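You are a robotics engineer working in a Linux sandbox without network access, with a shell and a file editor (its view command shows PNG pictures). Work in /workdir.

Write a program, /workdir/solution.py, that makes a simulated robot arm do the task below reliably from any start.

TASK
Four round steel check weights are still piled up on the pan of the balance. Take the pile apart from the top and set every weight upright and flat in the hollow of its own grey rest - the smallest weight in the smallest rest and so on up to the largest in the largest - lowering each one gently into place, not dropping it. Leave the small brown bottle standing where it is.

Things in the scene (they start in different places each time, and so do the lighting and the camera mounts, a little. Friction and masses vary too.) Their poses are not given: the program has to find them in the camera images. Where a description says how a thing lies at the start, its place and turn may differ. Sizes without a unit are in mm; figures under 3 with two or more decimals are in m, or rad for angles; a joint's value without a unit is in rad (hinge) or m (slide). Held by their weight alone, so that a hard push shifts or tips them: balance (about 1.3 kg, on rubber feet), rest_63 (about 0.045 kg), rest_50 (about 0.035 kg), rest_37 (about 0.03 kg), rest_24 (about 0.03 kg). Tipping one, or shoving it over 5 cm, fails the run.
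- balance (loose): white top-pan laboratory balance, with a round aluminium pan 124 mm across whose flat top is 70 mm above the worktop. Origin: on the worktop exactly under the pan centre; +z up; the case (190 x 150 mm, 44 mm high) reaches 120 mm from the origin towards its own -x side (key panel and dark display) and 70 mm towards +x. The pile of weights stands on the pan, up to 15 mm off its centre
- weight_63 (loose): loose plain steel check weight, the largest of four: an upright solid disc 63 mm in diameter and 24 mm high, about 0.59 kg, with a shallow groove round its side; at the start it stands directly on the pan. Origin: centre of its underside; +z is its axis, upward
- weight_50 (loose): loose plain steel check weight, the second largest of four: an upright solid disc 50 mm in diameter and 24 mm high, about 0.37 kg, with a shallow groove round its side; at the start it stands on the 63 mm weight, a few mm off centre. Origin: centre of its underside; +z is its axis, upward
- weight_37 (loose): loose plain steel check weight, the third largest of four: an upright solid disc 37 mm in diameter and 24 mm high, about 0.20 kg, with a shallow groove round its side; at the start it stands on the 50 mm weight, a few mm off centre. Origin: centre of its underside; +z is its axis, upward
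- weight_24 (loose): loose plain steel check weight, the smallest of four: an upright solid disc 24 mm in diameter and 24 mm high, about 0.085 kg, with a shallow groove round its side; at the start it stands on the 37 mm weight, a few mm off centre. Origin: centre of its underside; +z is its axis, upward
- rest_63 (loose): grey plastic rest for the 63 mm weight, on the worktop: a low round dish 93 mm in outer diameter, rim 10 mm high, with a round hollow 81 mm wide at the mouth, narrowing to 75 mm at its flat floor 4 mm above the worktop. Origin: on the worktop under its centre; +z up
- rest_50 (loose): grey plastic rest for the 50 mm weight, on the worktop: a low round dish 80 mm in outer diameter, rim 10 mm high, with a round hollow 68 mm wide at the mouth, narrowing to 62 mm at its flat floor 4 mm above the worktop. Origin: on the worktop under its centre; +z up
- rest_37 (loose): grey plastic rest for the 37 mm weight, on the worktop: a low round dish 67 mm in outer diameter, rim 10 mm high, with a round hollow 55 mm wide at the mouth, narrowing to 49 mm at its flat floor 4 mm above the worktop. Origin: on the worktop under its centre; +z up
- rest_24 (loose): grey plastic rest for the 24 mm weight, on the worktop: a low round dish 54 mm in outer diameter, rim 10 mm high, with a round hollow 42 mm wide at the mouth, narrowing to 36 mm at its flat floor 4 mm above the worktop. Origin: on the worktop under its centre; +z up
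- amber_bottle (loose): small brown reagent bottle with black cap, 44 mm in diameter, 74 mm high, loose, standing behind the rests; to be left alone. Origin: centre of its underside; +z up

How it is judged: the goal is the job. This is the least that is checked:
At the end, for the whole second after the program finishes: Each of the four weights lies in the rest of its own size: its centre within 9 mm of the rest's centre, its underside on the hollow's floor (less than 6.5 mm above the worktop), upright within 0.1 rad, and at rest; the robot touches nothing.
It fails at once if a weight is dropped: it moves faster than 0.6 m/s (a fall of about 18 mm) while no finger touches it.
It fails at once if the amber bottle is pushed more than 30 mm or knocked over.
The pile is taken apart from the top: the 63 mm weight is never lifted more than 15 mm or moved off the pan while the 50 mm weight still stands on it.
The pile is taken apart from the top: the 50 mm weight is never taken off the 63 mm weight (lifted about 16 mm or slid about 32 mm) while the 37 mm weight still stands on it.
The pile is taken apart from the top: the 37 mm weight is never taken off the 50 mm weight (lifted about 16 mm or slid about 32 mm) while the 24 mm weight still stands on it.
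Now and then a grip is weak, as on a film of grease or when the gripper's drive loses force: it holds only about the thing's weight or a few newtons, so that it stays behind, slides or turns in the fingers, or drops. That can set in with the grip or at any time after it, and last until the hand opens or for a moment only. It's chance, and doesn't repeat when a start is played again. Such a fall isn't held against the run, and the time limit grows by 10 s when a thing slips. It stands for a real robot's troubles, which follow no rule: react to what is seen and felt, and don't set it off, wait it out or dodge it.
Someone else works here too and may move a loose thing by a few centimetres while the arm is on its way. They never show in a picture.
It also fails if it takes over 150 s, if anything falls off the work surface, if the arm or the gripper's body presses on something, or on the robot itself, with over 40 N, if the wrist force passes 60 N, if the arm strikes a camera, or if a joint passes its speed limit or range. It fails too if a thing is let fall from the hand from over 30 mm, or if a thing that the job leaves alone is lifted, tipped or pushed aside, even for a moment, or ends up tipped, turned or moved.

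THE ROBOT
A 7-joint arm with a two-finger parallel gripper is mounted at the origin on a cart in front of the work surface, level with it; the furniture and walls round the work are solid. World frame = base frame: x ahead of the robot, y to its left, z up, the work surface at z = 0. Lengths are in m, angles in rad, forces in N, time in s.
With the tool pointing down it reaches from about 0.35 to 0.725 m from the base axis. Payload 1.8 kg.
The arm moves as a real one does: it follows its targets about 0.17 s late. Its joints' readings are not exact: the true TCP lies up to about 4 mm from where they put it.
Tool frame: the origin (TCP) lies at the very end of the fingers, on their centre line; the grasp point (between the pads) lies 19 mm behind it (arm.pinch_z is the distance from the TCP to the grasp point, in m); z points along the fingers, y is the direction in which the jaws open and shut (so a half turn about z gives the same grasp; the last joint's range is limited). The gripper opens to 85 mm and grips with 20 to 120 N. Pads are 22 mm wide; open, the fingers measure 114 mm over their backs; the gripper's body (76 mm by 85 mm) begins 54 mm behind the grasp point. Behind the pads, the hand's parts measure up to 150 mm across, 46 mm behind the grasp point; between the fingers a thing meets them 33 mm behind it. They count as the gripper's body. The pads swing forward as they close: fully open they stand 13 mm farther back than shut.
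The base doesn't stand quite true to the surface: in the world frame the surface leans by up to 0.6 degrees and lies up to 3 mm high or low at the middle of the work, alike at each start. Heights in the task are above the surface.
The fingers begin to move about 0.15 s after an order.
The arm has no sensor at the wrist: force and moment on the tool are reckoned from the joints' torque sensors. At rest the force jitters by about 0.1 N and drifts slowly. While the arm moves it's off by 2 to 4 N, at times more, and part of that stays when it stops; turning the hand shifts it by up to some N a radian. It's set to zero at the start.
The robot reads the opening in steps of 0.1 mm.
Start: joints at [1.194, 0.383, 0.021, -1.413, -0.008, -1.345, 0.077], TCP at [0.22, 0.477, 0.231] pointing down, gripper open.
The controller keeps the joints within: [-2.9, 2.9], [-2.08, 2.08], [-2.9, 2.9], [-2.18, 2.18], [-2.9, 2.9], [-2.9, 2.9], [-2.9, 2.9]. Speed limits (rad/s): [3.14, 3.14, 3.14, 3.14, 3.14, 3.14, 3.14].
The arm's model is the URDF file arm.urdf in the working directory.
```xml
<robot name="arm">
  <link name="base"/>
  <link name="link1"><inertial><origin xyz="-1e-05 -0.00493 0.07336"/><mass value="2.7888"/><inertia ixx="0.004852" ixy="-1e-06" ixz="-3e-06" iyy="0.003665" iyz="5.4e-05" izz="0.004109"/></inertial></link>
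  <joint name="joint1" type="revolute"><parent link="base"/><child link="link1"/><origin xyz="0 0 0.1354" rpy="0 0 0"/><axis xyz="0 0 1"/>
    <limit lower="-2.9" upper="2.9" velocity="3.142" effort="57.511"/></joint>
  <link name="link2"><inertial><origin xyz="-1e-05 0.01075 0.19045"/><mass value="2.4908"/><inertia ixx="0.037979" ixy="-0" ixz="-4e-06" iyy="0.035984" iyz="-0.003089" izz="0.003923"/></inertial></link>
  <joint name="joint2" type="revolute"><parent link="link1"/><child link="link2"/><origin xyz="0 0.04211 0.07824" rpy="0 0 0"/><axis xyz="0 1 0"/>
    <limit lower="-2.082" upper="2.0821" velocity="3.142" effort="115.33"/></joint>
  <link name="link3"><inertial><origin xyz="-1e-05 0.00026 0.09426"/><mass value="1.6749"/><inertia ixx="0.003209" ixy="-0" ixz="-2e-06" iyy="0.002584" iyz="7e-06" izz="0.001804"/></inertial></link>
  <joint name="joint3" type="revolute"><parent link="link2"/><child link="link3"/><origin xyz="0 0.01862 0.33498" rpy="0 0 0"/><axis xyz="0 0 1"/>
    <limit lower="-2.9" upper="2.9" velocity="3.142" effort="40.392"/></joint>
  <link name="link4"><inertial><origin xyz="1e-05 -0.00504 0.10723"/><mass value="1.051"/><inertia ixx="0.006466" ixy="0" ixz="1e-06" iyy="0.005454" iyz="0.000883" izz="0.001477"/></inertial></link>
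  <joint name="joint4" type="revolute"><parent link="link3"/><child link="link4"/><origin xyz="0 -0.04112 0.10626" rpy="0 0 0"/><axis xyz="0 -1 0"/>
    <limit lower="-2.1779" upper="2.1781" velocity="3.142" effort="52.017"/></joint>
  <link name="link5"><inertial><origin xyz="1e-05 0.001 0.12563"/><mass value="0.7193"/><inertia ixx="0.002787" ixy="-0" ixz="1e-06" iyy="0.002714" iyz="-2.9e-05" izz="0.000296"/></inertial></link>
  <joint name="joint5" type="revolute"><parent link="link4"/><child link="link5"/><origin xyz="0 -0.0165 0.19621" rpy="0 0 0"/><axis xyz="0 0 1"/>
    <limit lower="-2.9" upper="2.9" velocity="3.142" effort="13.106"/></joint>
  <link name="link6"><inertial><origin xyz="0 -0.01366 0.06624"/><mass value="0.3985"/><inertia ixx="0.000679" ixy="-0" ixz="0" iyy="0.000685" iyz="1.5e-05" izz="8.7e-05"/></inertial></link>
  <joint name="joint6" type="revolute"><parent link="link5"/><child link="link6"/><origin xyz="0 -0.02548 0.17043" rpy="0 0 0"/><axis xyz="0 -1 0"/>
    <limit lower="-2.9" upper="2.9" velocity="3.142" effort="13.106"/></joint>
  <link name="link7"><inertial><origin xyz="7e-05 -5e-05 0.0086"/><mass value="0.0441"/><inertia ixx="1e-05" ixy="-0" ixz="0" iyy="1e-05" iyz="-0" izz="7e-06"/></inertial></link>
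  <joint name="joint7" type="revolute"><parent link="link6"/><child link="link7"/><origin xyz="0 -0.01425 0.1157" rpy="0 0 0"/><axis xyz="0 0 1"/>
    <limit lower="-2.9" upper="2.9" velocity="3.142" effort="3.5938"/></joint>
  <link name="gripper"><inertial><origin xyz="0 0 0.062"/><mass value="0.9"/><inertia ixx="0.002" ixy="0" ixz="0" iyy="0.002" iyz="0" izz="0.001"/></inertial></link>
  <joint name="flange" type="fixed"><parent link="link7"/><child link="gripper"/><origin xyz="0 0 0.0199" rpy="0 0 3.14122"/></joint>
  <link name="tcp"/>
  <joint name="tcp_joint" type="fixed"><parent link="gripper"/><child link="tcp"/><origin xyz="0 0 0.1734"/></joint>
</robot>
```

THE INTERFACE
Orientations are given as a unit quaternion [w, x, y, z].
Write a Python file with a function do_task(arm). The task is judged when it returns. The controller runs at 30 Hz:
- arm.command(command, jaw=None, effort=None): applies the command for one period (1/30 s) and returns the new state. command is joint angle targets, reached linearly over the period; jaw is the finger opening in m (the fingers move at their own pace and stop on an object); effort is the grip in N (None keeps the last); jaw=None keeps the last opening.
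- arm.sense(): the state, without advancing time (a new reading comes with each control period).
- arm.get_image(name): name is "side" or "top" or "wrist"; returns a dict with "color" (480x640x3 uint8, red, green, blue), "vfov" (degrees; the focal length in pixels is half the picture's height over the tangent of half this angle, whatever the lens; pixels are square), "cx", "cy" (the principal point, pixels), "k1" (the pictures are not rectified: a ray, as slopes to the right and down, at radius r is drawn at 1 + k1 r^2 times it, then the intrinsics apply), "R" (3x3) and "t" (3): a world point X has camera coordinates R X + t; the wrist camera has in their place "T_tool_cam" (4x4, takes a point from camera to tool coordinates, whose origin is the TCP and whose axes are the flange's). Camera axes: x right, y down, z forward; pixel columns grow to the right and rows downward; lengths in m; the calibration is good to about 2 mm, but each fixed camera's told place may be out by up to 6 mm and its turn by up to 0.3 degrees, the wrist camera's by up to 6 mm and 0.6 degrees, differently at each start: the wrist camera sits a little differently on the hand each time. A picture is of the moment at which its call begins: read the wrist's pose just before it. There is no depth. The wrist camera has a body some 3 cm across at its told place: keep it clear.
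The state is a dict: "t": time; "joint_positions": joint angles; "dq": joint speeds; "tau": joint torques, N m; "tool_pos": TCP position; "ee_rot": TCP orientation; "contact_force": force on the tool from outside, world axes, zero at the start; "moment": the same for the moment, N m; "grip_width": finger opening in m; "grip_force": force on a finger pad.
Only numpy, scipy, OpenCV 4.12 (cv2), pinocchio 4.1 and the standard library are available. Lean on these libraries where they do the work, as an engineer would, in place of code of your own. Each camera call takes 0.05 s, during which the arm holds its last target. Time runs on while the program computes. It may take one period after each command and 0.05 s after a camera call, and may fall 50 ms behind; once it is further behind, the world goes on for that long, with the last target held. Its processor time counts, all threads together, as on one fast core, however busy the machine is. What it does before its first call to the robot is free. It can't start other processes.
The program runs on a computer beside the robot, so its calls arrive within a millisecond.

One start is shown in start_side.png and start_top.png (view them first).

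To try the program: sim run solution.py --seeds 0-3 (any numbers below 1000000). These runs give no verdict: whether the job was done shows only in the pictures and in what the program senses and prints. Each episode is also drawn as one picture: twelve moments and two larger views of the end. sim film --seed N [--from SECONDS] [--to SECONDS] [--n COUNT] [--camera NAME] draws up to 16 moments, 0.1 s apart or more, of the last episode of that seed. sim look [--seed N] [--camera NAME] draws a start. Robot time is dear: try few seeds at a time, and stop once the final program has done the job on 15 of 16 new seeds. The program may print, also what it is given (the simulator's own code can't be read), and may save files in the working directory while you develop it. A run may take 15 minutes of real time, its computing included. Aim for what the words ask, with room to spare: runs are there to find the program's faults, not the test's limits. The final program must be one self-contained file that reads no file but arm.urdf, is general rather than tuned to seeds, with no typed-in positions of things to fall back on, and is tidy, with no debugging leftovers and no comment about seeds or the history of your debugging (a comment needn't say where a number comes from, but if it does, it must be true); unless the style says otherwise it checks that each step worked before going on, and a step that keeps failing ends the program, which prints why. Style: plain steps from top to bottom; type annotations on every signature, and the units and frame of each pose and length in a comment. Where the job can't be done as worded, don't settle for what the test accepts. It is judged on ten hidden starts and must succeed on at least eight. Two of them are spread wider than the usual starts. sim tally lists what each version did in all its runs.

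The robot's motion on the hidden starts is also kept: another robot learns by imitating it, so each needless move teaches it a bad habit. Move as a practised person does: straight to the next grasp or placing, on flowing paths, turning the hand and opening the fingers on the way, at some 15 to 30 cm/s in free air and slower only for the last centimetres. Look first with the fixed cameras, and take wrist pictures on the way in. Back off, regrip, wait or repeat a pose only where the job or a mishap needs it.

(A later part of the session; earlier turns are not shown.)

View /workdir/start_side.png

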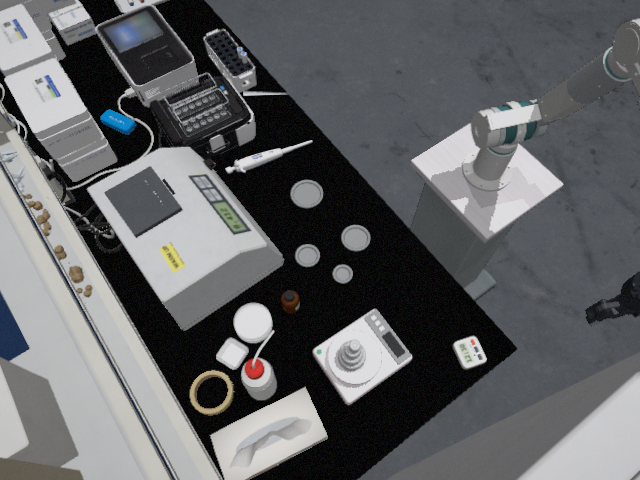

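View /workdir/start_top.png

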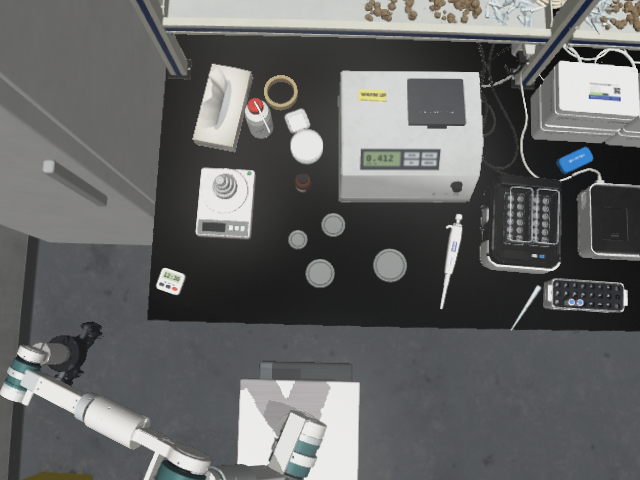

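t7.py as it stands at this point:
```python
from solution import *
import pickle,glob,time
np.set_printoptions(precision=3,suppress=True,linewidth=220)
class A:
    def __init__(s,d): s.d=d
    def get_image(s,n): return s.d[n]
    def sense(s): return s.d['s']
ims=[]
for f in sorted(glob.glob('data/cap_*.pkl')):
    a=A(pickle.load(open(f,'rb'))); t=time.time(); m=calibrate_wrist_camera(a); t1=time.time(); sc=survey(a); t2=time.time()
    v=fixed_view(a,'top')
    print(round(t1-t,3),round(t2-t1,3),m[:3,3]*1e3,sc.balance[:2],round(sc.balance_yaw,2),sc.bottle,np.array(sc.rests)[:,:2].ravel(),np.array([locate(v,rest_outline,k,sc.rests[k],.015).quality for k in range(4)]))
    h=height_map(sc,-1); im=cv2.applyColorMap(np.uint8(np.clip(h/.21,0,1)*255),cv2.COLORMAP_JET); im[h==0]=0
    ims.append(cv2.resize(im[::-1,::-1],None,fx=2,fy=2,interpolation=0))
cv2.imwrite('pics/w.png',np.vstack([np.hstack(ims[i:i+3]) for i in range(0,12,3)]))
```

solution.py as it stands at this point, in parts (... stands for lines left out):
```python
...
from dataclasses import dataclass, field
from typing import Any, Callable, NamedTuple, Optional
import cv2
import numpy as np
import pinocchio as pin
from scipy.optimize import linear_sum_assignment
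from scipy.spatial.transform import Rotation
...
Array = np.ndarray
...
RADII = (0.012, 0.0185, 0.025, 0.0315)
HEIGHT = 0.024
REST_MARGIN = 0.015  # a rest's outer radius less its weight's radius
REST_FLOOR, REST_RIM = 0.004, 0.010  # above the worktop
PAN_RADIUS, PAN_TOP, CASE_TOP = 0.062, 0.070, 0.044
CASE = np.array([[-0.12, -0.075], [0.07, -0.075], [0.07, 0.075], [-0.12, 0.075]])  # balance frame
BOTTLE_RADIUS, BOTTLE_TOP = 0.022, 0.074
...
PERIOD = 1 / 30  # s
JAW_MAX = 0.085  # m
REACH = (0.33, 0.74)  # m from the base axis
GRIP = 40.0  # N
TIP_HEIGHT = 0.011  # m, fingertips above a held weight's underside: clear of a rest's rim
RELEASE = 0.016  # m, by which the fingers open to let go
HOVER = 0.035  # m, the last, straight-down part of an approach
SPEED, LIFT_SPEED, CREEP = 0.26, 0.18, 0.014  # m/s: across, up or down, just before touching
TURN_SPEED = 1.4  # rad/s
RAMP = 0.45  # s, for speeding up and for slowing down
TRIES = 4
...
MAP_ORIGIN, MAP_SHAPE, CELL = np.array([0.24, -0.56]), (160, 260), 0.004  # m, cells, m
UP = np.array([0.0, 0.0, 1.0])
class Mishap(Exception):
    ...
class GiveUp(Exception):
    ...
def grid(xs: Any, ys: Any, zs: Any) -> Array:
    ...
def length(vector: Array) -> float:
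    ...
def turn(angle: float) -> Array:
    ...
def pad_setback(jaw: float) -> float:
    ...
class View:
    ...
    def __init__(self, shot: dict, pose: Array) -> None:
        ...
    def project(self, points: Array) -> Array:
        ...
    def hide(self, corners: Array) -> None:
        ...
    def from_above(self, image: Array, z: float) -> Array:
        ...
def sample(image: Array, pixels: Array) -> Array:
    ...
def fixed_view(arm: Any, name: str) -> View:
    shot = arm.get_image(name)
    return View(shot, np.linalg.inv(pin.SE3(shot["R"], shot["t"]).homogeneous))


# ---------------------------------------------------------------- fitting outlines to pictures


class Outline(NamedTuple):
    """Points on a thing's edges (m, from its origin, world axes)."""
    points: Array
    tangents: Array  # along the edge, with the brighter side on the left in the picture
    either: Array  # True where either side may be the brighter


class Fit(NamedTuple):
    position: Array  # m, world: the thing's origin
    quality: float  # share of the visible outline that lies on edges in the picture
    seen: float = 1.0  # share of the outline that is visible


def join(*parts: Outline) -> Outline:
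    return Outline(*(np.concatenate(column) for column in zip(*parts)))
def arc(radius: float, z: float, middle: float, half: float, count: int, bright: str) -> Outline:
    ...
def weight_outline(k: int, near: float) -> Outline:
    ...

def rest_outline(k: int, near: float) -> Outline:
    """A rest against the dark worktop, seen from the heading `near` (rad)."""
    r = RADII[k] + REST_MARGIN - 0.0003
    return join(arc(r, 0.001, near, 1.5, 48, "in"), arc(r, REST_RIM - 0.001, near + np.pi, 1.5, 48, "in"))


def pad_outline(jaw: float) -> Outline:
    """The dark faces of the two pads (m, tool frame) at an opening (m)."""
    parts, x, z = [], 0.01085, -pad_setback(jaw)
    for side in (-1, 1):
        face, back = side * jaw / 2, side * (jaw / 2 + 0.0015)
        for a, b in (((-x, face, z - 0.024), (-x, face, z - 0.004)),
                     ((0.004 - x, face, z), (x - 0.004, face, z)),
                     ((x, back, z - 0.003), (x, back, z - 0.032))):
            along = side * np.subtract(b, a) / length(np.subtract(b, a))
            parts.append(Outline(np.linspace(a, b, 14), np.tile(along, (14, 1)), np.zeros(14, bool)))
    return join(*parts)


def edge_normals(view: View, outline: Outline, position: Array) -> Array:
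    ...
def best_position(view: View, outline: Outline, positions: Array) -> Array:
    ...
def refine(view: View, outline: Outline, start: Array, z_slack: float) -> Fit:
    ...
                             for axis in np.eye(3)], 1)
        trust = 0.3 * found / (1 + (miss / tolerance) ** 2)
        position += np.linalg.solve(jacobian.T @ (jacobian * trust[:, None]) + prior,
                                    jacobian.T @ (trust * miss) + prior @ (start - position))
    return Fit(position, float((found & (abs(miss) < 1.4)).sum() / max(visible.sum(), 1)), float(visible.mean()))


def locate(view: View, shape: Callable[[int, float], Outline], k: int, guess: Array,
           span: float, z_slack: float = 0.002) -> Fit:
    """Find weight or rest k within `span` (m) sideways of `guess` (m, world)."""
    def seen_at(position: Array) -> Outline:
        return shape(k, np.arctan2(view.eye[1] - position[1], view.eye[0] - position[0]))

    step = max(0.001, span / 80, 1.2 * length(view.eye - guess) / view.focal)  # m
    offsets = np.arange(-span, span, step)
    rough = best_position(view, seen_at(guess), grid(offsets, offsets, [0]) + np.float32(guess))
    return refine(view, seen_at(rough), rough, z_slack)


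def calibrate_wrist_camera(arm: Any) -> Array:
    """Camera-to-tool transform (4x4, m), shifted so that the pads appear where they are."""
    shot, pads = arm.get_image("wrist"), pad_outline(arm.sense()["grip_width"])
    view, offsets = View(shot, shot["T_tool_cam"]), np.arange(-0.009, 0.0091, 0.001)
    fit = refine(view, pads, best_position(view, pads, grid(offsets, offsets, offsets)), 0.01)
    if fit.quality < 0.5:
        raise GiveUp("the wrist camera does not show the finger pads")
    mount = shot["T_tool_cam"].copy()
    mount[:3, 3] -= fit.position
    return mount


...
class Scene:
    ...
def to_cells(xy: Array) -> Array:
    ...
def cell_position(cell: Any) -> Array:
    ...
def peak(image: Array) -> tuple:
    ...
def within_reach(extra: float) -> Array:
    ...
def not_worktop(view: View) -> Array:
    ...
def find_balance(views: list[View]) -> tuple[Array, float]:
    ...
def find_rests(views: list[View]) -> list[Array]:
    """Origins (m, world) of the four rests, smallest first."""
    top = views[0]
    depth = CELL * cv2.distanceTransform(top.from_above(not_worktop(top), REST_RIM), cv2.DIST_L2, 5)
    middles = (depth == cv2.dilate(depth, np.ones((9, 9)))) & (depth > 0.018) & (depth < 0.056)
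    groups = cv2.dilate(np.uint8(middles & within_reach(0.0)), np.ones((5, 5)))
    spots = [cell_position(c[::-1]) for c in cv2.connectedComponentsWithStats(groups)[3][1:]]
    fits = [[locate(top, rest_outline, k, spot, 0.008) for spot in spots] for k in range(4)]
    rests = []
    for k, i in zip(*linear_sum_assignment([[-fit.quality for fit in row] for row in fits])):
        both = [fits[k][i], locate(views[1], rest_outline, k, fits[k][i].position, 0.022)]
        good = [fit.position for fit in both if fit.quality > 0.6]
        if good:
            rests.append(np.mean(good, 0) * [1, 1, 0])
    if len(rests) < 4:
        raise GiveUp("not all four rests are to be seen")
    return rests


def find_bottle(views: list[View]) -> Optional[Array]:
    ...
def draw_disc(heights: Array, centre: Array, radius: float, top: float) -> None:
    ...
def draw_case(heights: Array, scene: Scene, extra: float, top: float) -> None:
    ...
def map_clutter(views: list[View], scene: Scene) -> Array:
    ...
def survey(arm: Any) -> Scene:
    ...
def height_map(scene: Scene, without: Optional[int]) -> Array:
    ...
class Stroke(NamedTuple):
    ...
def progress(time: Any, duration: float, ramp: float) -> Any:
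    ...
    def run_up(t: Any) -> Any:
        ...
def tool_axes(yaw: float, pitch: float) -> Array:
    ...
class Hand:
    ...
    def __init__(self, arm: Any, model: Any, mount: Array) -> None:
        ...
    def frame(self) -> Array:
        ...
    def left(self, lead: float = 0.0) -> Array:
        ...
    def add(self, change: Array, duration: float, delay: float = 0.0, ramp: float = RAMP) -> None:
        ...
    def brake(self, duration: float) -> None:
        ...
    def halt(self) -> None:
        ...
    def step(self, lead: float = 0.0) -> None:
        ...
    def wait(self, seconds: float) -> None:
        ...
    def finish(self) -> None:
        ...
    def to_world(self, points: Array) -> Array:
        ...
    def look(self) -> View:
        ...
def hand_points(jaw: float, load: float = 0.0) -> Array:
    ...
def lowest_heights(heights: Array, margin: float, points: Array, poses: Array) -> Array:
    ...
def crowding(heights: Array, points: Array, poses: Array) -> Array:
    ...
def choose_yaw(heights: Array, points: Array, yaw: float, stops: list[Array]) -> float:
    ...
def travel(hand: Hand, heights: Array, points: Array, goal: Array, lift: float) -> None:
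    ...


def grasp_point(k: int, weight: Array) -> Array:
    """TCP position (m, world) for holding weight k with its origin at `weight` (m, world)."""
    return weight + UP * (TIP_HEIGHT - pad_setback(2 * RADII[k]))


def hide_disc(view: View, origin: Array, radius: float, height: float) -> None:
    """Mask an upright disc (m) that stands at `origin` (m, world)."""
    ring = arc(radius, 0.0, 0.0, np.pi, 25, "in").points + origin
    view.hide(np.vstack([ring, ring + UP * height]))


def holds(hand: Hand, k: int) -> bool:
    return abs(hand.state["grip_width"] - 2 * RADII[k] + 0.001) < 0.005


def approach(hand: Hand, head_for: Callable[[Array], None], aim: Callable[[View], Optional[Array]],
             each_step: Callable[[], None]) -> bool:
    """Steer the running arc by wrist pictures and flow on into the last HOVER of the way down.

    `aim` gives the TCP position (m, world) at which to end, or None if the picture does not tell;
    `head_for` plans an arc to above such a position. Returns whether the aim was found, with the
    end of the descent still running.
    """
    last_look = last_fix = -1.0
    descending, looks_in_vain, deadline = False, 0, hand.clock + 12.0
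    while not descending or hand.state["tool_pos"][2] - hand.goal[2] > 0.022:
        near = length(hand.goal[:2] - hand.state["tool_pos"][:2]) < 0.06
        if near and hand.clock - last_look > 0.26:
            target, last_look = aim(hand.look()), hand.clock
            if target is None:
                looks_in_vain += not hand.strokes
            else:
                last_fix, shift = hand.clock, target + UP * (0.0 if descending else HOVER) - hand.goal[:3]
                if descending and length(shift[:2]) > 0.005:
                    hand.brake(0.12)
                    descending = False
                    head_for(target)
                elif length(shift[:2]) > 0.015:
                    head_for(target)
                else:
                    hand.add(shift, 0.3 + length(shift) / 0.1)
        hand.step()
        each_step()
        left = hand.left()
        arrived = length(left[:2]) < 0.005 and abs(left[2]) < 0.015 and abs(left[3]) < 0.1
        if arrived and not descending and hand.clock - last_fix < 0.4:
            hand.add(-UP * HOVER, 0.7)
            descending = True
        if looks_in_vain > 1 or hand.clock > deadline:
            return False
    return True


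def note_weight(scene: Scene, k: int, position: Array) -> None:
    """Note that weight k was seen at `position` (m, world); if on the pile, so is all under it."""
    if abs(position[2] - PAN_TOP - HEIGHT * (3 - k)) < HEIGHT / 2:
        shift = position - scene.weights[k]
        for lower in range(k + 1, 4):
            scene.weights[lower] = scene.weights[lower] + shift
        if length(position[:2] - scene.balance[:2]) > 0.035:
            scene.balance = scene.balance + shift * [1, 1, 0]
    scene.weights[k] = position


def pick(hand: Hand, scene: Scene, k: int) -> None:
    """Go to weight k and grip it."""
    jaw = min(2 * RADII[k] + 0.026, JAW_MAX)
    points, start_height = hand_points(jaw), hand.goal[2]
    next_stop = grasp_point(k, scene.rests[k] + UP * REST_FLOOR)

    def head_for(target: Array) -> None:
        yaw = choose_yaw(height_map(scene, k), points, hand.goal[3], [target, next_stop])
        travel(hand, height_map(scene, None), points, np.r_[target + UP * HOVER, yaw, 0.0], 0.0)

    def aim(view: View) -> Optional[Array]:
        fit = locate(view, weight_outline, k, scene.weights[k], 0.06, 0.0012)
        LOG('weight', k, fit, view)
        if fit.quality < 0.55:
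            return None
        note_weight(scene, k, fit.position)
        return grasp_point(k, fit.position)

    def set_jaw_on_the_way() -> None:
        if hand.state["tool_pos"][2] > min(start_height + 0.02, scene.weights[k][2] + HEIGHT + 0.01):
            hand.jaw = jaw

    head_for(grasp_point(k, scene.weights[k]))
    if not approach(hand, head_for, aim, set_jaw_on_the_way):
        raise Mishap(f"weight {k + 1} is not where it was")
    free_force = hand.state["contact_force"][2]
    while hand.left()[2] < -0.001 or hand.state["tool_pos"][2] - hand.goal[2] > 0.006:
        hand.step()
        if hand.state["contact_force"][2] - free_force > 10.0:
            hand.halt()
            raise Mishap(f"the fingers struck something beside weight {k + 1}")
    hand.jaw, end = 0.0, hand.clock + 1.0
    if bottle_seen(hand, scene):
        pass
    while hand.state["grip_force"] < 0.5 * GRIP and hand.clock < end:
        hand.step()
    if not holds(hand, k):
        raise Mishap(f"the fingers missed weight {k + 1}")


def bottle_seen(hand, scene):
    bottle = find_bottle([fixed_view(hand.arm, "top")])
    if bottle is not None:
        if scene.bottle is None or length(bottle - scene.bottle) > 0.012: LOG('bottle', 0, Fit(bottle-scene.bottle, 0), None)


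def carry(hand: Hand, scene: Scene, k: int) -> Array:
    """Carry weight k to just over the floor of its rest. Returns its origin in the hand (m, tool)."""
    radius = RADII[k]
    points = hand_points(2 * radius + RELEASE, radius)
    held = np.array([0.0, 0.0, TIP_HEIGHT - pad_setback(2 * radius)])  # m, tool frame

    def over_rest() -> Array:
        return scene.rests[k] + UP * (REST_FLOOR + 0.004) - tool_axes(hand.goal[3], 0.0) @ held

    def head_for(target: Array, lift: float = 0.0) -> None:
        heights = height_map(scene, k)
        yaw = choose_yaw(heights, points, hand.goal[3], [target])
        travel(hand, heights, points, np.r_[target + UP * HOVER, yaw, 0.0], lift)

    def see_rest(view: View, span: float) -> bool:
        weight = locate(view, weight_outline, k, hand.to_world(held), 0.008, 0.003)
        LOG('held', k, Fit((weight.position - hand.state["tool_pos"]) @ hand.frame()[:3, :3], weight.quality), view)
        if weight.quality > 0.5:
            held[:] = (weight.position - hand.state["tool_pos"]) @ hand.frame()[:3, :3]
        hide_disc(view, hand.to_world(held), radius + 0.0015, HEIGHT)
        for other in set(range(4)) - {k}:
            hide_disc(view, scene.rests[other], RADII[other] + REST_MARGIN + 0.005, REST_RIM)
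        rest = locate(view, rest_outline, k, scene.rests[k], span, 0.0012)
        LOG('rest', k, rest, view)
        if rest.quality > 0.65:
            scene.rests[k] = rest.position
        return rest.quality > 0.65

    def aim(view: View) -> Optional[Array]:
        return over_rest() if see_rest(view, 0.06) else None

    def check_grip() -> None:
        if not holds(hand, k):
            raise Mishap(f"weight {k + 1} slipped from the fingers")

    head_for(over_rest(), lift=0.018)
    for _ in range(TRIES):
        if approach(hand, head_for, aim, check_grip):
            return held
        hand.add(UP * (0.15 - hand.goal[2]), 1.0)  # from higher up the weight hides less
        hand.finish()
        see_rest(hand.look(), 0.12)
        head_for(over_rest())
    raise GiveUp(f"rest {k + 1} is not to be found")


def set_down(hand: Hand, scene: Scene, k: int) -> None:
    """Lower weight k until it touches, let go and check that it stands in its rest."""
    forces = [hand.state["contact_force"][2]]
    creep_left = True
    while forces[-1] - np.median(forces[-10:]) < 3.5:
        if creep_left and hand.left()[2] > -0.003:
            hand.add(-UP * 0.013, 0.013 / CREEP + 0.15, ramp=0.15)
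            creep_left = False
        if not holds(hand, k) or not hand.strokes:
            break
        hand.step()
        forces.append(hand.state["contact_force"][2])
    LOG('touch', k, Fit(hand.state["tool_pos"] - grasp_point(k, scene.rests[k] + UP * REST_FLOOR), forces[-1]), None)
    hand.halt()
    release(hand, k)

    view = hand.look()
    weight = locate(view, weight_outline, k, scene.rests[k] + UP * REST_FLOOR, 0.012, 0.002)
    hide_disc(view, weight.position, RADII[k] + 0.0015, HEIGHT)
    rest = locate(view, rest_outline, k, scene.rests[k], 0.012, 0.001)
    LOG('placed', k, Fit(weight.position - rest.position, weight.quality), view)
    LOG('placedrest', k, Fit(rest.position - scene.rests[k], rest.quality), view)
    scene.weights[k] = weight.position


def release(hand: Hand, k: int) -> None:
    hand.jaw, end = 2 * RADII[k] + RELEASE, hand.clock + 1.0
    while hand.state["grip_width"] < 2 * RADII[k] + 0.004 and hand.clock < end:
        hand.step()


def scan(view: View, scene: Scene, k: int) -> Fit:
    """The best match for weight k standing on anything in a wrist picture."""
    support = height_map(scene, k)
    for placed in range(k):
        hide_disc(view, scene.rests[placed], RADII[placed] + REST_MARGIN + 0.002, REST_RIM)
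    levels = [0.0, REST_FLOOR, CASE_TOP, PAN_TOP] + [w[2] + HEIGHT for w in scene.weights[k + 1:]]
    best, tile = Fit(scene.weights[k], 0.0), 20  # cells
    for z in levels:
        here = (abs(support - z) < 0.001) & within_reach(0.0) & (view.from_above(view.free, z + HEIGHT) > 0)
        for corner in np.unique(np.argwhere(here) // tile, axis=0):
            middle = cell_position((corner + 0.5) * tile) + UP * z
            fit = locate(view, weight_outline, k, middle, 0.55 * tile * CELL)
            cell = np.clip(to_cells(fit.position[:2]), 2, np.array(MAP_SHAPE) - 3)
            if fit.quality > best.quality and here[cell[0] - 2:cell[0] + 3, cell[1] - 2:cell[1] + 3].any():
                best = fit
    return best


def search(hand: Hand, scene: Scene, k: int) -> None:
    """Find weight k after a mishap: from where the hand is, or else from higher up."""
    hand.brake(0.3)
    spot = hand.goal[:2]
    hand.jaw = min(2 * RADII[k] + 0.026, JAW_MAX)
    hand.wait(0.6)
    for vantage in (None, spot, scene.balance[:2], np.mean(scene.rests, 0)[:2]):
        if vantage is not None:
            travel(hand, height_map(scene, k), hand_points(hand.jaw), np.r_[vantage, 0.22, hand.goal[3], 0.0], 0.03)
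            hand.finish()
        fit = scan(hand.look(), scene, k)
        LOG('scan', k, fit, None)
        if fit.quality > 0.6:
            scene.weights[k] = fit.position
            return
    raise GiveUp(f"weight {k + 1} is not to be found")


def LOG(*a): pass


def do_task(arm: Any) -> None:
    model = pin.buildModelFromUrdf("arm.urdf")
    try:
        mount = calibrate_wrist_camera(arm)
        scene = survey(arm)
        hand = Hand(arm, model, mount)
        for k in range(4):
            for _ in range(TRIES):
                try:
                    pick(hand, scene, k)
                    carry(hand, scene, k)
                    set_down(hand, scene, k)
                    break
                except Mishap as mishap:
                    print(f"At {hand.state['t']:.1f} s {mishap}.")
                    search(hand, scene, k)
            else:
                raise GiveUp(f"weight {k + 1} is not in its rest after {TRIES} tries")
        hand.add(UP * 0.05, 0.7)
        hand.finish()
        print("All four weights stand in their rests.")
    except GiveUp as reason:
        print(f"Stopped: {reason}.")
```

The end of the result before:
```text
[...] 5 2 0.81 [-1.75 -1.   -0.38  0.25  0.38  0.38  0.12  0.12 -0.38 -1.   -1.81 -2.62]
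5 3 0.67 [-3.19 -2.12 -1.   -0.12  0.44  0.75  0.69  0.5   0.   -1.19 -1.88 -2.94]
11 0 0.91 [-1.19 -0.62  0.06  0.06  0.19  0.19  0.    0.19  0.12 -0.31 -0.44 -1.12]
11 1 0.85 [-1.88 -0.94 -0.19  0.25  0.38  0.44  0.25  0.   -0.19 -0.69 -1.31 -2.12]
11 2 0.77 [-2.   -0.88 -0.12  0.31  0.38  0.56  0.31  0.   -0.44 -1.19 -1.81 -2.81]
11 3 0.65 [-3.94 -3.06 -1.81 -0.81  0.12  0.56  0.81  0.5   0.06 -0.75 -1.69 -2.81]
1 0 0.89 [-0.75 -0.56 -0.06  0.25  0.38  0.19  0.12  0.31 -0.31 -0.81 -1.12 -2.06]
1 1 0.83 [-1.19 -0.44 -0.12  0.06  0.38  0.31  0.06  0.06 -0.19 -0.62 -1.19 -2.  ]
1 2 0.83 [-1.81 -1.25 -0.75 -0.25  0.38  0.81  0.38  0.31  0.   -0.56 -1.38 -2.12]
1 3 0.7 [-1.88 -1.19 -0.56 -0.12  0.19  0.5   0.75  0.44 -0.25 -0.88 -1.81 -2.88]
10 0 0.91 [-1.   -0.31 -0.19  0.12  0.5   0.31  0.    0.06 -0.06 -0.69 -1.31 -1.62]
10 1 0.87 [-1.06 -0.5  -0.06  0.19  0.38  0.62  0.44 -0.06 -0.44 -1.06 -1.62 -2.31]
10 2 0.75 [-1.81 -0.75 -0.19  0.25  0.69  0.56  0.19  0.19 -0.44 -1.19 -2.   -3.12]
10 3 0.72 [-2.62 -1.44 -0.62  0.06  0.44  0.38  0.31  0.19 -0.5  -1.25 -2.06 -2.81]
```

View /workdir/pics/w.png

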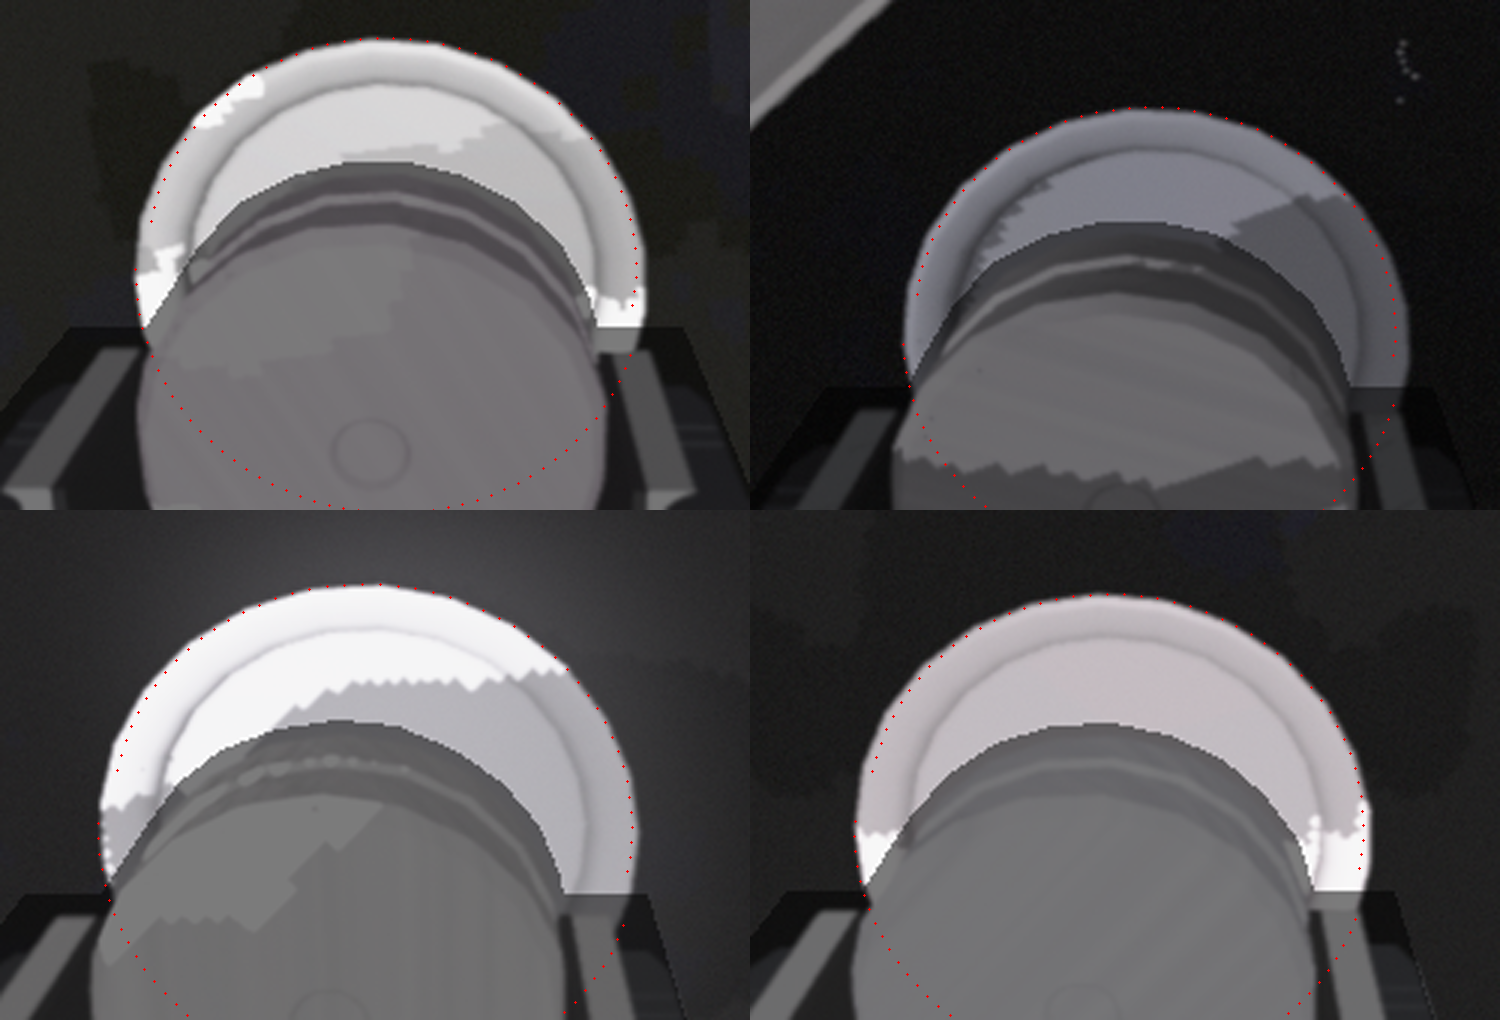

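```bash
cd /workdir; python3 - <<'E'
s=open('solution.py').read()
def rep(a,b):
    global s
    assert s.count(a)==1,a
    s=s.replace(a,b)
def between(a,b,new):
    global s
    i,j=s.index(a),s.index(b); s=s[:i]+new+s[j:]
between('def arc(','def pad_outline','''def arc(radius: float, z: float, middle: float, half: float, count: float, bright: str) -> Outline:
    """A level arc (m) about the heading `middle` (rad), with `count` points to the full circle;
    `bright` is "in", "out" or "either"."""
    a = middle + np.linspace(-half, half, round(count * half / np.pi))
    tangents = np.c_[-np.sin(a), np.cos(a), 0 * a] * (-1 if bright == "out" else 1)
    return Outline(np.c_[radius * np.cos(a), radius * np.sin(a), 0 * a + z], tangents,
                   np.full(len(a), bright == "either"))


def wall_in_sight(radius: float, eye: Array, slope: float) -> tuple[float, float]:
    """Middle and half-angle (rad) of the part of a disc's side that is seen from `eye` (m, from the
    disc's origin) at a glancing angle of more than `slope`."""
    distance = max(length(eye[:2]), 1e-6)
    return np.arctan2(eye[1], eye[0]), np.arccos(min((radius + slope * abs(eye[2])) / distance, 1.0))


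def weight_outline(k: int, eye: Array) -> Outline:
    """The rim, groove and foot of weight k, seen from `eye` (m, from its origin)."""
    r = RADII[k] - 0.0001
    near, wall = wall_in_sight(r, eye, 0.06)
    groove = wall_in_sight(r, eye, 0.18)[1]
    return join(arc(r - 0.0003, 0.023, near + np.pi, np.pi - wall, 90, "either"),
                arc(r, 0.0228, near, wall, 90, "in"), arc(r, 0.0135, near, groove, 50, "out"),
                arc(r, 0.0093, near, groove, 50, "in"), arc(r, 0.001, near, wall, 60, "either"))


def rest_outline(k: int, eye: Array) -> Outline:
    """Rest k against the dark worktop, seen from `eye` (m, from its origin)."""
    r = RADII[k] + REST_MARGIN - 0.0003
    near, wall = wall_in_sight(r, eye, 0.0)
    return join(arc(r, 0.001, near, wall, 100, "in"),
                arc(r, REST_RIM - 0.001, near + np.pi, np.pi - wall, 100, "in"))


''')
between('def locate(','def calibrate_wrist','''def locate(view: View, shape: Callable[[int, Array], Outline], k: int, guess: Array,
           span: float, z_slack: float = 0.002) -> Fit:
    """Find weight or rest k within `span` (m) sideways of `guess` (m, world)."""
    step = max(0.001, span / 80, 1.2 * length(view.eye - guess) / view.focal)  # m
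    offsets = np.arange(-span, span, step)
    rough = best_position(view, shape(k, view.eye - guess), grid(offsets, offsets, [0]) + np.float32(guess))
    return refine(view, shape(k, view.eye - rough), rough, z_slack)


''')
rep('''    seen: float = 1.0  # share of the outline that is visible
''','''    seen: float = 1.0  # share of the outline that is visible

    def score(self) -> float:
        return self.quality * self.seen
''')
rep("good = [fit.position for fit in both if fit.quality > 0.6]","good = [fit.position for fit in both if fit.score() > 0.7]")
rep("[[-fit.quality for fit in row]","[[-fit.score() for fit in row]")
between('def approach(','def LOG(','''def approach(hand: Hand, head_for: Callable[[Array], None], aim: Callable[[View], Optional[Array]],
             each_step: Callable[[], None]) -> bool:
    """Steer the running arc by wrist pictures and flow on into the last HOVER of the way down.

    `aim` gives the TCP position (m, world) at which to end, or None if the picture does not tell;
    `head_for` plans an arc to above such a position. Returns whether the aim was found, with the
    end of the descent still running.
    """
    last_look, deadline = -1.0, hand.clock + 12.0
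    sure, descending, looks_in_vain = False, False, 0
    while not descending or hand.state["tool_pos"][2] - hand.goal[2] > 0.022:
        distance = length(hand.goal[:2] - hand.state["tool_pos"][:2])
        if distance < 0.05 and hand.clock - last_look > 0.2:
            target, last_look = aim(hand.look()), hand.clock
            sure = target is not None and length(target[:2] - hand.state["tool_pos"][:2]) < 0.025
            shift = np.zeros(3) if target is None else target + UP * HOVER * (not descending) - hand.goal[:3]
            if descending and (target is None or length(shift[:2]) > 0.005):
                target = hand.goal[:3] + shift
                hand.brake(0.12)
                head_for(target)
                descending = False
            elif length(shift[:2]) > 0.015:
                head_for(target)
            elif target is not None:
                hand.add(shift, 0.3 + length(shift) / 0.1)
            else:
                looks_in_vain += not hand.strokes
        hand.step()
        each_step()
        left = hand.left()
        if sure and not descending and length(left[:2]) < 0.005 and abs(left[2]) < 0.015 and abs(left[3]) < 0.1:
            hand.add(-UP * HOVER, 0.7)
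            descending = True
        if looks_in_vain > 1 or hand.clock > deadline:
            return False
    return True


def note_weight(scene: Scene, k: int, position: Array) -> None:
    """Note that weight k has shifted to `position` (m, world); if on the pile, so has all under it."""
    shift = (position - scene.weights[k]) * [1, 1, 0]
    if abs(position[2] - PAN_TOP - HEIGHT * (3 - k)) < HEIGHT / 2:
        for lower in range(k + 1, 4):
            scene.weights[lower] = scene.weights[lower] + shift
        if length(position[:2] - scene.balance[:2]) > 0.035:
            scene.balance = scene.balance + shift
    scene.weights[k] = scene.weights[k] + shift


def reach_for(hand: Hand, scene: Scene, k: int) -> None:
    """Bring the open fingers round weight k."""
    points, start_height = hand_points(opening(k)), hand.goal[2]
    next_stop = grasp_point(k, scene.rests[k] + UP * REST_FLOOR)

    def head_for(target: Array) -> None:
        yaw = choose_yaw(height_map(scene, k), points, hand.goal[3], [target, next_stop])
        travel(hand, height_map(scene, None), points, np.r_[target + UP * HOVER, yaw, 0.0], 0.0)

    def aim(view: View) -> Optional[Array]:
        fit = locate(view, weight_outline, k, scene.weights[k], 0.06)
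        LOG('weight', k, fit, view)
        if fit.score() < 0.62:
            return None
        note_weight(scene, k, fit.position)
        return grasp_point(k, fit.position)

    def set_jaw_on_the_way() -> None:
        if hand.state["tool_pos"][2] > min(start_height + 0.02, scene.weights[k][2] + HEIGHT + 0.01):
            hand.jaw = opening(k)

    target = grasp_point(k, scene.weights[k])
    if length(target - hand.goal[:3]) < 0.008:  # still there after a grip that did not hold
        hand.add(target - hand.goal[:3], 0.35)
    else:
        head_for(target)
        if not approach(hand, head_for, aim, set_jaw_on_the_way):
            raise Mishap(f"weight {k + 1} is not where it was")
    free_force = hand.state["contact_force"][2]
    while length(hand.left()) > 0.001 or hand.state["tool_pos"][2] - hand.goal[2] > 0.006:
        hand.step()
        if hand.state["contact_force"][2] - free_force > 10.0:
            hand.halt()
            raise Mishap(f"the fingers struck something beside weight {k + 1}")


def grip(hand: Hand, scene: Scene, k: int) -> None:
    """Close the fingers on weight k, glancing at the bottle in the meantime."""
    hand.jaw, end = 0.0, hand.clock + 1.0
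    hand.step()
    bottle = find_bottle([fixed_view(hand.arm, "top")])
    if bottle is not None and (scene.bottle is None or length(bottle - scene.bottle) > 0.016):
        LOG('bottle', 0, Fit(bottle, 0), None)
        scene.bottle = bottle
    while hand.state["grip_force"] < 0.8 * GRIP and hand.clock < end:
        hand.step()
    if not holds(hand, k) or hand.state["grip_force"] < 0.8 * GRIP:
        raise Mishap(f"the fingers have no firm hold of weight {k + 1}")


def carry(hand: Hand, scene: Scene, k: int) -> None:
    """Carry weight k to just over the floor of its rest."""
    radius, start = RADII[k], hand.state["tool_pos"].copy()
    points = hand_points(2 * radius + RELEASE, radius)
    as_gripped = np.array([0.0, 0.0, TIP_HEIGHT - pad_setback(2 * radius)])  # m, tool frame
    held = as_gripped.copy()  # m, tool frame: the weight's origin as last seen

    def over_rest() -> Array:
        return scene.rests[k] + UP * (REST_FLOOR + 0.004) - tool_axes(hand.goal[3], 0.0) @ held

    def head_for(target: Array, lift: float = 0.0) -> None:
        heights = height_map(scene, k)
        yaw = choose_yaw(heights, points, hand.goal[3], [target])
        travel(hand, heights, points, np.r_[target + UP * HOVER, yaw, 0.0], lift)

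    def aim(view: View, span: float = 0.06) -> Optional[Array]:
        weight = locate(view, weight_outline, k, hand.to_world(held), 0.008, 0.003)
        LOG('held', k, Fit((weight.position - hand.state["tool_pos"]) @ hand.frame()[:3, :3] - as_gripped, weight.quality), view)
        if weight.quality > 0.6:
            held[:] = (weight.position - hand.state["tool_pos"]) @ hand.frame()[:3, :3]
        hide_disc(view, hand.to_world(held), radius + 0.0015, HEIGHT)
        for other in set(range(4)) - {k}:
            hide_disc(view, scene.rests[other], RADII[other] + REST_MARGIN + 0.005, REST_RIM)
        rest = locate(view, rest_outline, k, scene.rests[k], span)
        LOG('rest', k, rest, view)
        if rest.quality < 0.7 or rest.seen < 0.3:
            return None
        scene.rests[k] = rest.position * [1, 1, 0]
        return over_rest()

    def check_grip() -> None:
        if hand.state["grip_force"] < 0.6 * GRIP and length(hand.state["tool_pos"] - start) < 0.004:
            hand.halt()
            hand.wait(0.3)
            raise Mishap(f"the grip on weight {k + 1} went weak before it was lifted")
        if not holds(hand, k):
            raise Mishap(f"weight {k + 1} slipped from the fingers")

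    head_for(over_rest(), lift=0.018)
    for _ in range(TRIES):
        if approach(hand, head_for, aim, check_grip):
            return
        hand.add(UP * (0.15 - hand.goal[2]), 1.0)  # from higher up the weight hides less
        hand.finish()
        aim(hand.look(), 0.12)
        head_for(over_rest())
    raise GiveUp(f"rest {k + 1} is not to be found")


def set_down(hand: Hand, scene: Scene, k: int) -> None:
    """Lower weight k until it touches, let go and check that it stands in its rest."""
    forces, creeping = [hand.state["contact_force"][2]], False
    while hand.strokes and holds(hand, k) and forces[-1] - np.median(forces[-10:]) < 3.5:
        if not creeping and hand.left()[2] > -0.003:
            hand.add(-UP * 0.013, 0.013 / CREEP + 0.15, ramp=0.15)
            creeping = True
        hand.step()
        forces.append(hand.state["contact_force"][2])
    LOG('touch', k, Fit(hand.state["tool_pos"] - grasp_point(k, scene.rests[k] + UP * REST_FLOOR), forces[-1]), None)
    hand.halt()
    hand.jaw, end = 2 * RADII[k] + RELEASE, hand.clock + 1.0
    while hand.state["grip_width"] < 2 * RADII[k] + 0.004 and hand.clock < end:
        hand.step()

    scene.weights[k] = scene.rests[k] + UP * REST_FLOOR
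    if not is_seated(hand.look(), scene, k):
        raise Mishap(f"weight {k + 1} is not seated in its rest")


def is_seated(view: View, scene: Scene, k: int) -> bool:
    """Whether a wrist picture shows weight k standing on the floor of its rest."""
    weight = locate(view, weight_outline, k, scene.rests[k] + UP * REST_FLOOR, 0.015)
    hide_disc(view, weight.position, RADII[k] + 0.0015, HEIGHT)
    rest = locate(view, rest_outline, k, scene.rests[k], 0.015)
    LOG('placed', k, Fit(weight.position - rest.position, weight.quality), view)
    LOG('placedrest', k, Fit(rest.position - scene.rests[k], rest.quality), view)
    return min(weight.quality, rest.quality) > 0.6 and length((weight.position - rest.position)[:2]) < 0.006


def scan(view: View, scene: Scene, k: int) -> Fit:
    """The best match for weight k standing on anything in a wrist picture."""
    for placed in range(k):
        hide_disc(view, scene.rests[placed], RADII[placed] + REST_MARGIN + 0.002, REST_RIM)
    best = locate(view, weight_outline, k, scene.weights[k], 0.02)
    if best.score() > 0.75:
        return best
    support, tile = height_map(scene, k), 20  # m, cells
    for z in [0.0, REST_FLOOR, CASE_TOP, PAN_TOP] + [weight[2] + HEIGHT for weight in scene.weights[k + 1:]]:
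        here = (abs(support - z) < 0.001) & within_reach(0.0) & (view.from_above(view.free, z + HEIGHT) > 0)
        for corner in np.unique(np.argwhere(here) // tile, axis=0):
            fit = locate(view, weight_outline, k, cell_position((corner + 0.5) * tile) + UP * z, 0.55 * tile * CELL)
            x, y = np.clip(to_cells(fit.position[:2]), 2, np.array(MAP_SHAPE) - 3)
            if fit.score() > best.score() and here[x - 2:x + 3, y - 2:y + 3].any():
                best = fit
    return best


def search(hand: Hand, scene: Scene, k: int) -> None:
    """Find weight k after a mishap: from where the hand is, or else from higher up."""
    hand.brake(0.3)
    spot = hand.goal[:2]
    hand.jaw = opening(k)
    hand.wait(0.5)
    for vantage in (None, spot, scene.balance[:2], np.mean(scene.rests, 0)[:2]):
        if vantage is not None:
            travel(hand, height_map(scene, k), hand_points(hand.jaw), np.r_[vantage, 0.22, hand.goal[3], 0.0], 0.03)
            hand.finish()
        fit = scan(hand.look(), scene, k)
        LOG('scan', k, Fit(fit.position, fit.score()), None)
        if fit.score() > 0.68:
            scene.weights[k] = fit.position
            return
    raise GiveUp(f"weight {k + 1} is not to be found")


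''')
rep('''def hide_disc''','''def opening(k: int) -> float:
    """The opening (m) with which to reach for weight k."""
    return min(2 * RADII[k] + 0.026, JAW_MAX)


def hide_disc''')
rep('''                    pick(hand, scene, k)
''','''                    reach_for(hand, scene, k)
                    grip(hand, scene, k)
''')
open('solution.py','w').write(s)
E
python3 rp.py 5 11 | cut -c1-100; python3 t7.py | cut -c1-50,150-
```

```text
5 W 0 2.5 [633.3 211.    1.3] q 0.63 seen 0.82 false 0.52 d 38 38ms
5 W 0 2.82 [631.5 194.7  -1. ] q 0.82 seen 1.00 false 0.60 d 12 30ms
5 W 0 6.67 [627.7 195.7  -0.4] q 0.76 seen 1.00 false 0.49 d 16 34ms
5 W 0 6.98 [627.6 195.7  -0.5] q 0.84 seen 1.00 false 0.55 d 11 27ms
5 W 0 7.3 [627.4 195.4  -1.2] q 0.90 seen 1.00 false 0.53 d 1 28ms
5 W 0 7.62 [627.2 195.2  -2.3] q 0.94 seen 1.00 false 0.53 d 0 25ms
5    R 0 10.65 [ 1.5 -0.   2. ] 0.89 0.62 [ 531.8 -237.    -0.5] q 0.80 seen 0.20
5    R 0 10.97 [ 1.  -0.1  3. ] 0.99 0.63 [ 530.2 -236.6    0.4] q 0.96 seen 0.56
5    R 0 11.28 [ 1.  -0.1  2.9] 0.98 0.62 [ 530.2 -236.6    0.1] q 0.98 seen 0.56
5    R 0 11.6 [1.2 0.  2.5] 0.98 0.61 [ 530.2 -236.4   -0.1] q 0.97 seen 0.58
5 W 1 14.17 [631.1 194.   -1.5] q 0.83 seen 1.00 false 0.47 d 34 21ms
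5 W 1 14.48 [631.2 194.   -0.7] q 0.89 seen 1.00 false 0.58 d 12 24ms
5 W 1 14.8 [631.1 194.   -1. ] q 0.89 seen 1.00 false 0.56 d 2 26ms
5    R 1 16.97 [ 0.8 -0.  -0.6] 0.96 0.73 [502.1  39.8   0.1] q 1.00 seen 0.05
5    R 1 17.28 [ 0.7 -0.  -0.4] 0.98 0.72 [501.   40.   -0.3] q 0.95 seen 0.55
5    R 1 17.6 [ 0.6 -0.  -0.2] 0.99 0.73 [501.1  40.1  -0.6] q 0.93 seen 0.57
5 W 2 20.1 [634.  195.8   0.8] q 0.89 seen 1.00 false 0.47 d 50 18ms
5 W 2 20.42 [633.9 195.3  -0.4] q 0.95 seen 1.00 false 0.59 d 7 26ms
5 W 2 20.73 [633.8 195.3  -0.4] q 0.94 seen 1.00 false 0.62 d 2 24ms
5    R 2 22.93 [ 0.4 -0.1  0.1] 0.95 0.78 [705.   39.6  -1.6] q 0.30 seen 1.00
5    R 2 23.25 [ 0.4 -0.   0.2] 0.97 0.79 [625.3 -30.6  -0.4] q 1.00 seen 0.58
5    R 2 23.57 [ 0.4 -0.   0.2] 0.97 0.79 [625.4 -30.5  -0.1] q 0.98 seen 0.56
5 W 3 26.27 [630.5 197.    0. ] q 0.90 seen 1.00 false 0.37 d 53 18ms
5 W 3 26.58 [630.4 196.7  -0.4] q 0.94 seen 1.00 false 0.41 d 5 32ms
5 W 3 26.9 [630.4 196.7  -0.4] q 0.97 seen 1.00 false 0.38 d 5 23ms
5    R 3 30.07 [ 0.7 -0.1 -0.7] 0.84 0.81 [ 429.7 -243.2   -0.1] q 1.00 seen 0.21
5    R 3 30.38 [ 0.7  0.  -0.5] 0.94 0.81 [ 429.7 -242.7    0.8] q 0.98 seen 0.56
5    R 3 30.7 [ 0.6  0.  -0.4] 0.95 0.81 [ 429.8 -242.6    1. ] q 0.96 seen 0.55
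5    R 3 31.02 [ 0.6  0.1 -0.4] 0.95 0.81 [ 429.7 -242.6    0.8] q 0.96 seen 0.55
11 W 0 2.29 [468.8 145.   -1. ] q 0.47 seen 0.85 false 0.41 d 40 26ms
11 W 0 2.61 [462.8 128.5  -5.1] q 0.89 seen 1.00 false 0.50 d 3 26ms
11 W 0 2.92 [462.8 128.4  -4.7] q 0.84 seen 1.00 false 0.49 d 4 24ms
11    R 0 4.92 [-0.2  0.2  2.2] 0.98 0.63 [593.9  20.5  -2.1] q 0.62 seen 1.00
11    R 0 5.24 [-0.4 -0.   2.5] 0.95 0.64 [590.7  20.6  -3.5] q 0.96 seen 0.71
11    R 0 5.56 [-0.4  0.   2.4] 0.90 0.63 [590.3  20.8  -1. ] q 0.93 seen 0.61
11 W 1 8.06 [459.2 132.3  -1.8] q 0.58 seen 0.93 false 0.48 d 55 28ms
11 W 1 8.38 [461.6 130.   -3.6] q 0.89 seen 1.00 false 0.50 d 5 25ms
11 W 1 8.69 [462.1 130.   -2.4] q 0.74 seen 1.00 false 0.49 d 3 26ms
11    R 1 11.32 [ 1.2  0.2 -1.4] 0.82 0.72 [ 481.3 -207.9    0.7] q 0.97 seen 0.40
11    R 1 11.64 [ 1.1  0.1 -1.3] 0.87 0.73 [ 480.1 -205.4   -0.3] q 0.92 seen 0.63
11    R 1 11.96 [ 1.   0.  -1.2] 0.89 0.73 [ 479.8 -204.8   -0.5] q 0.92 seen 0.59
11 W 2 14.53 [463.9 134.1   0.3] q 0.58 seen 1.00 false 0.48 d 56 20ms
11 W 2 14.84 [464.  130.5  -1.9] q 0.80 seen 1.00 false 0.57 d 4 25ms
11 W 2 15.16 [464.1 129.3  -3.1] q 0.89 seen 1.00 false 0.52 d 1 25ms
11    R 2 17.36 [ 1.1  0.1 -1.9] 0.95 0.78 [549.7 -83.8   0.1] q 1.00 seen 0.51
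11    R 2 17.68 [ 1.1  0.  -1.9] 0.89 0.78 [547.7 -81.5   0.7] q 0.90 seen 0.60
11    R 2 17.99 [ 1.  -0.  -1.8] 0.91 0.78 [547.5 -80.9  -0.5] q 0.96 seen 0.57
11 W 3 20.19 [463.8 135.7   0.5] q 0.57 seen 1.00 false 0.36 d 56 23ms
11 W 3 20.51 [465.2 133.2  -0.1] q 0.80 seen 1.00 false 0.40 d 4 26ms
11 W 3 20.82 [465.5 132.6  -0.3] q 0.81 seen 1.00 false 0.38 d 5 25ms
11    R 3 23.73 [ 0.9 -0.  -0.8] 0.86 0.82 [ 561.8 -272.2    0.1] q 0.74 seen 0.82
11    R 3 24.04 [ 0.7  0.  -0.7] 0.89 0.82 [ 561.2 -265.9    1.9] q 0.98 seen 0.56
11    R 3 24.36 [ 0.9  0.1 -0.9] 0.91 0.81 [ 561.  -265.2    2.2] q 0.94 seen 0.54
11    R 3 24.68 [ 0.9  0.1 -0.9] 0.92 0.81 [ 561.  -265.2    2.3] q 0.93 seen 0.54
0.014 0.164 [  85.775   12.909 -139.702] [0.532 0.]
0.011 0.201 [  84.985   18.903 -140.852] [0.672 0.1.]
0.01 0.16 [  86.938   14.232 -143.013] [0.644 0.22
0.01 0.162 [  82.095   14.691 -139.387] [0.624 0.2]
0.01 0.246 [  81.86    14.763 -146.66 ] [0.6   0.2.]
0.01 0.165 [  78.412   13.555 -144.977] [0.636 0.2
0.009 0.172 [  82.591   13.03  -137.568] [0.504 0.1.]
0.01 0.167 [  82.822   16.518 -140.628] [0.58  0.2.]
0.01 0.167 [  83.774   17.146 -141.127] [0.608 0.3
0.009 0.175 [  82.542   12.541 -140.723] [0.58  0..]
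0.008 0.17 [  86.312   18.625 -144.505] [0.58  0.2.]
0.01 0.242 [  87.414   13.326 -144.329] [0.464 0.1]
```

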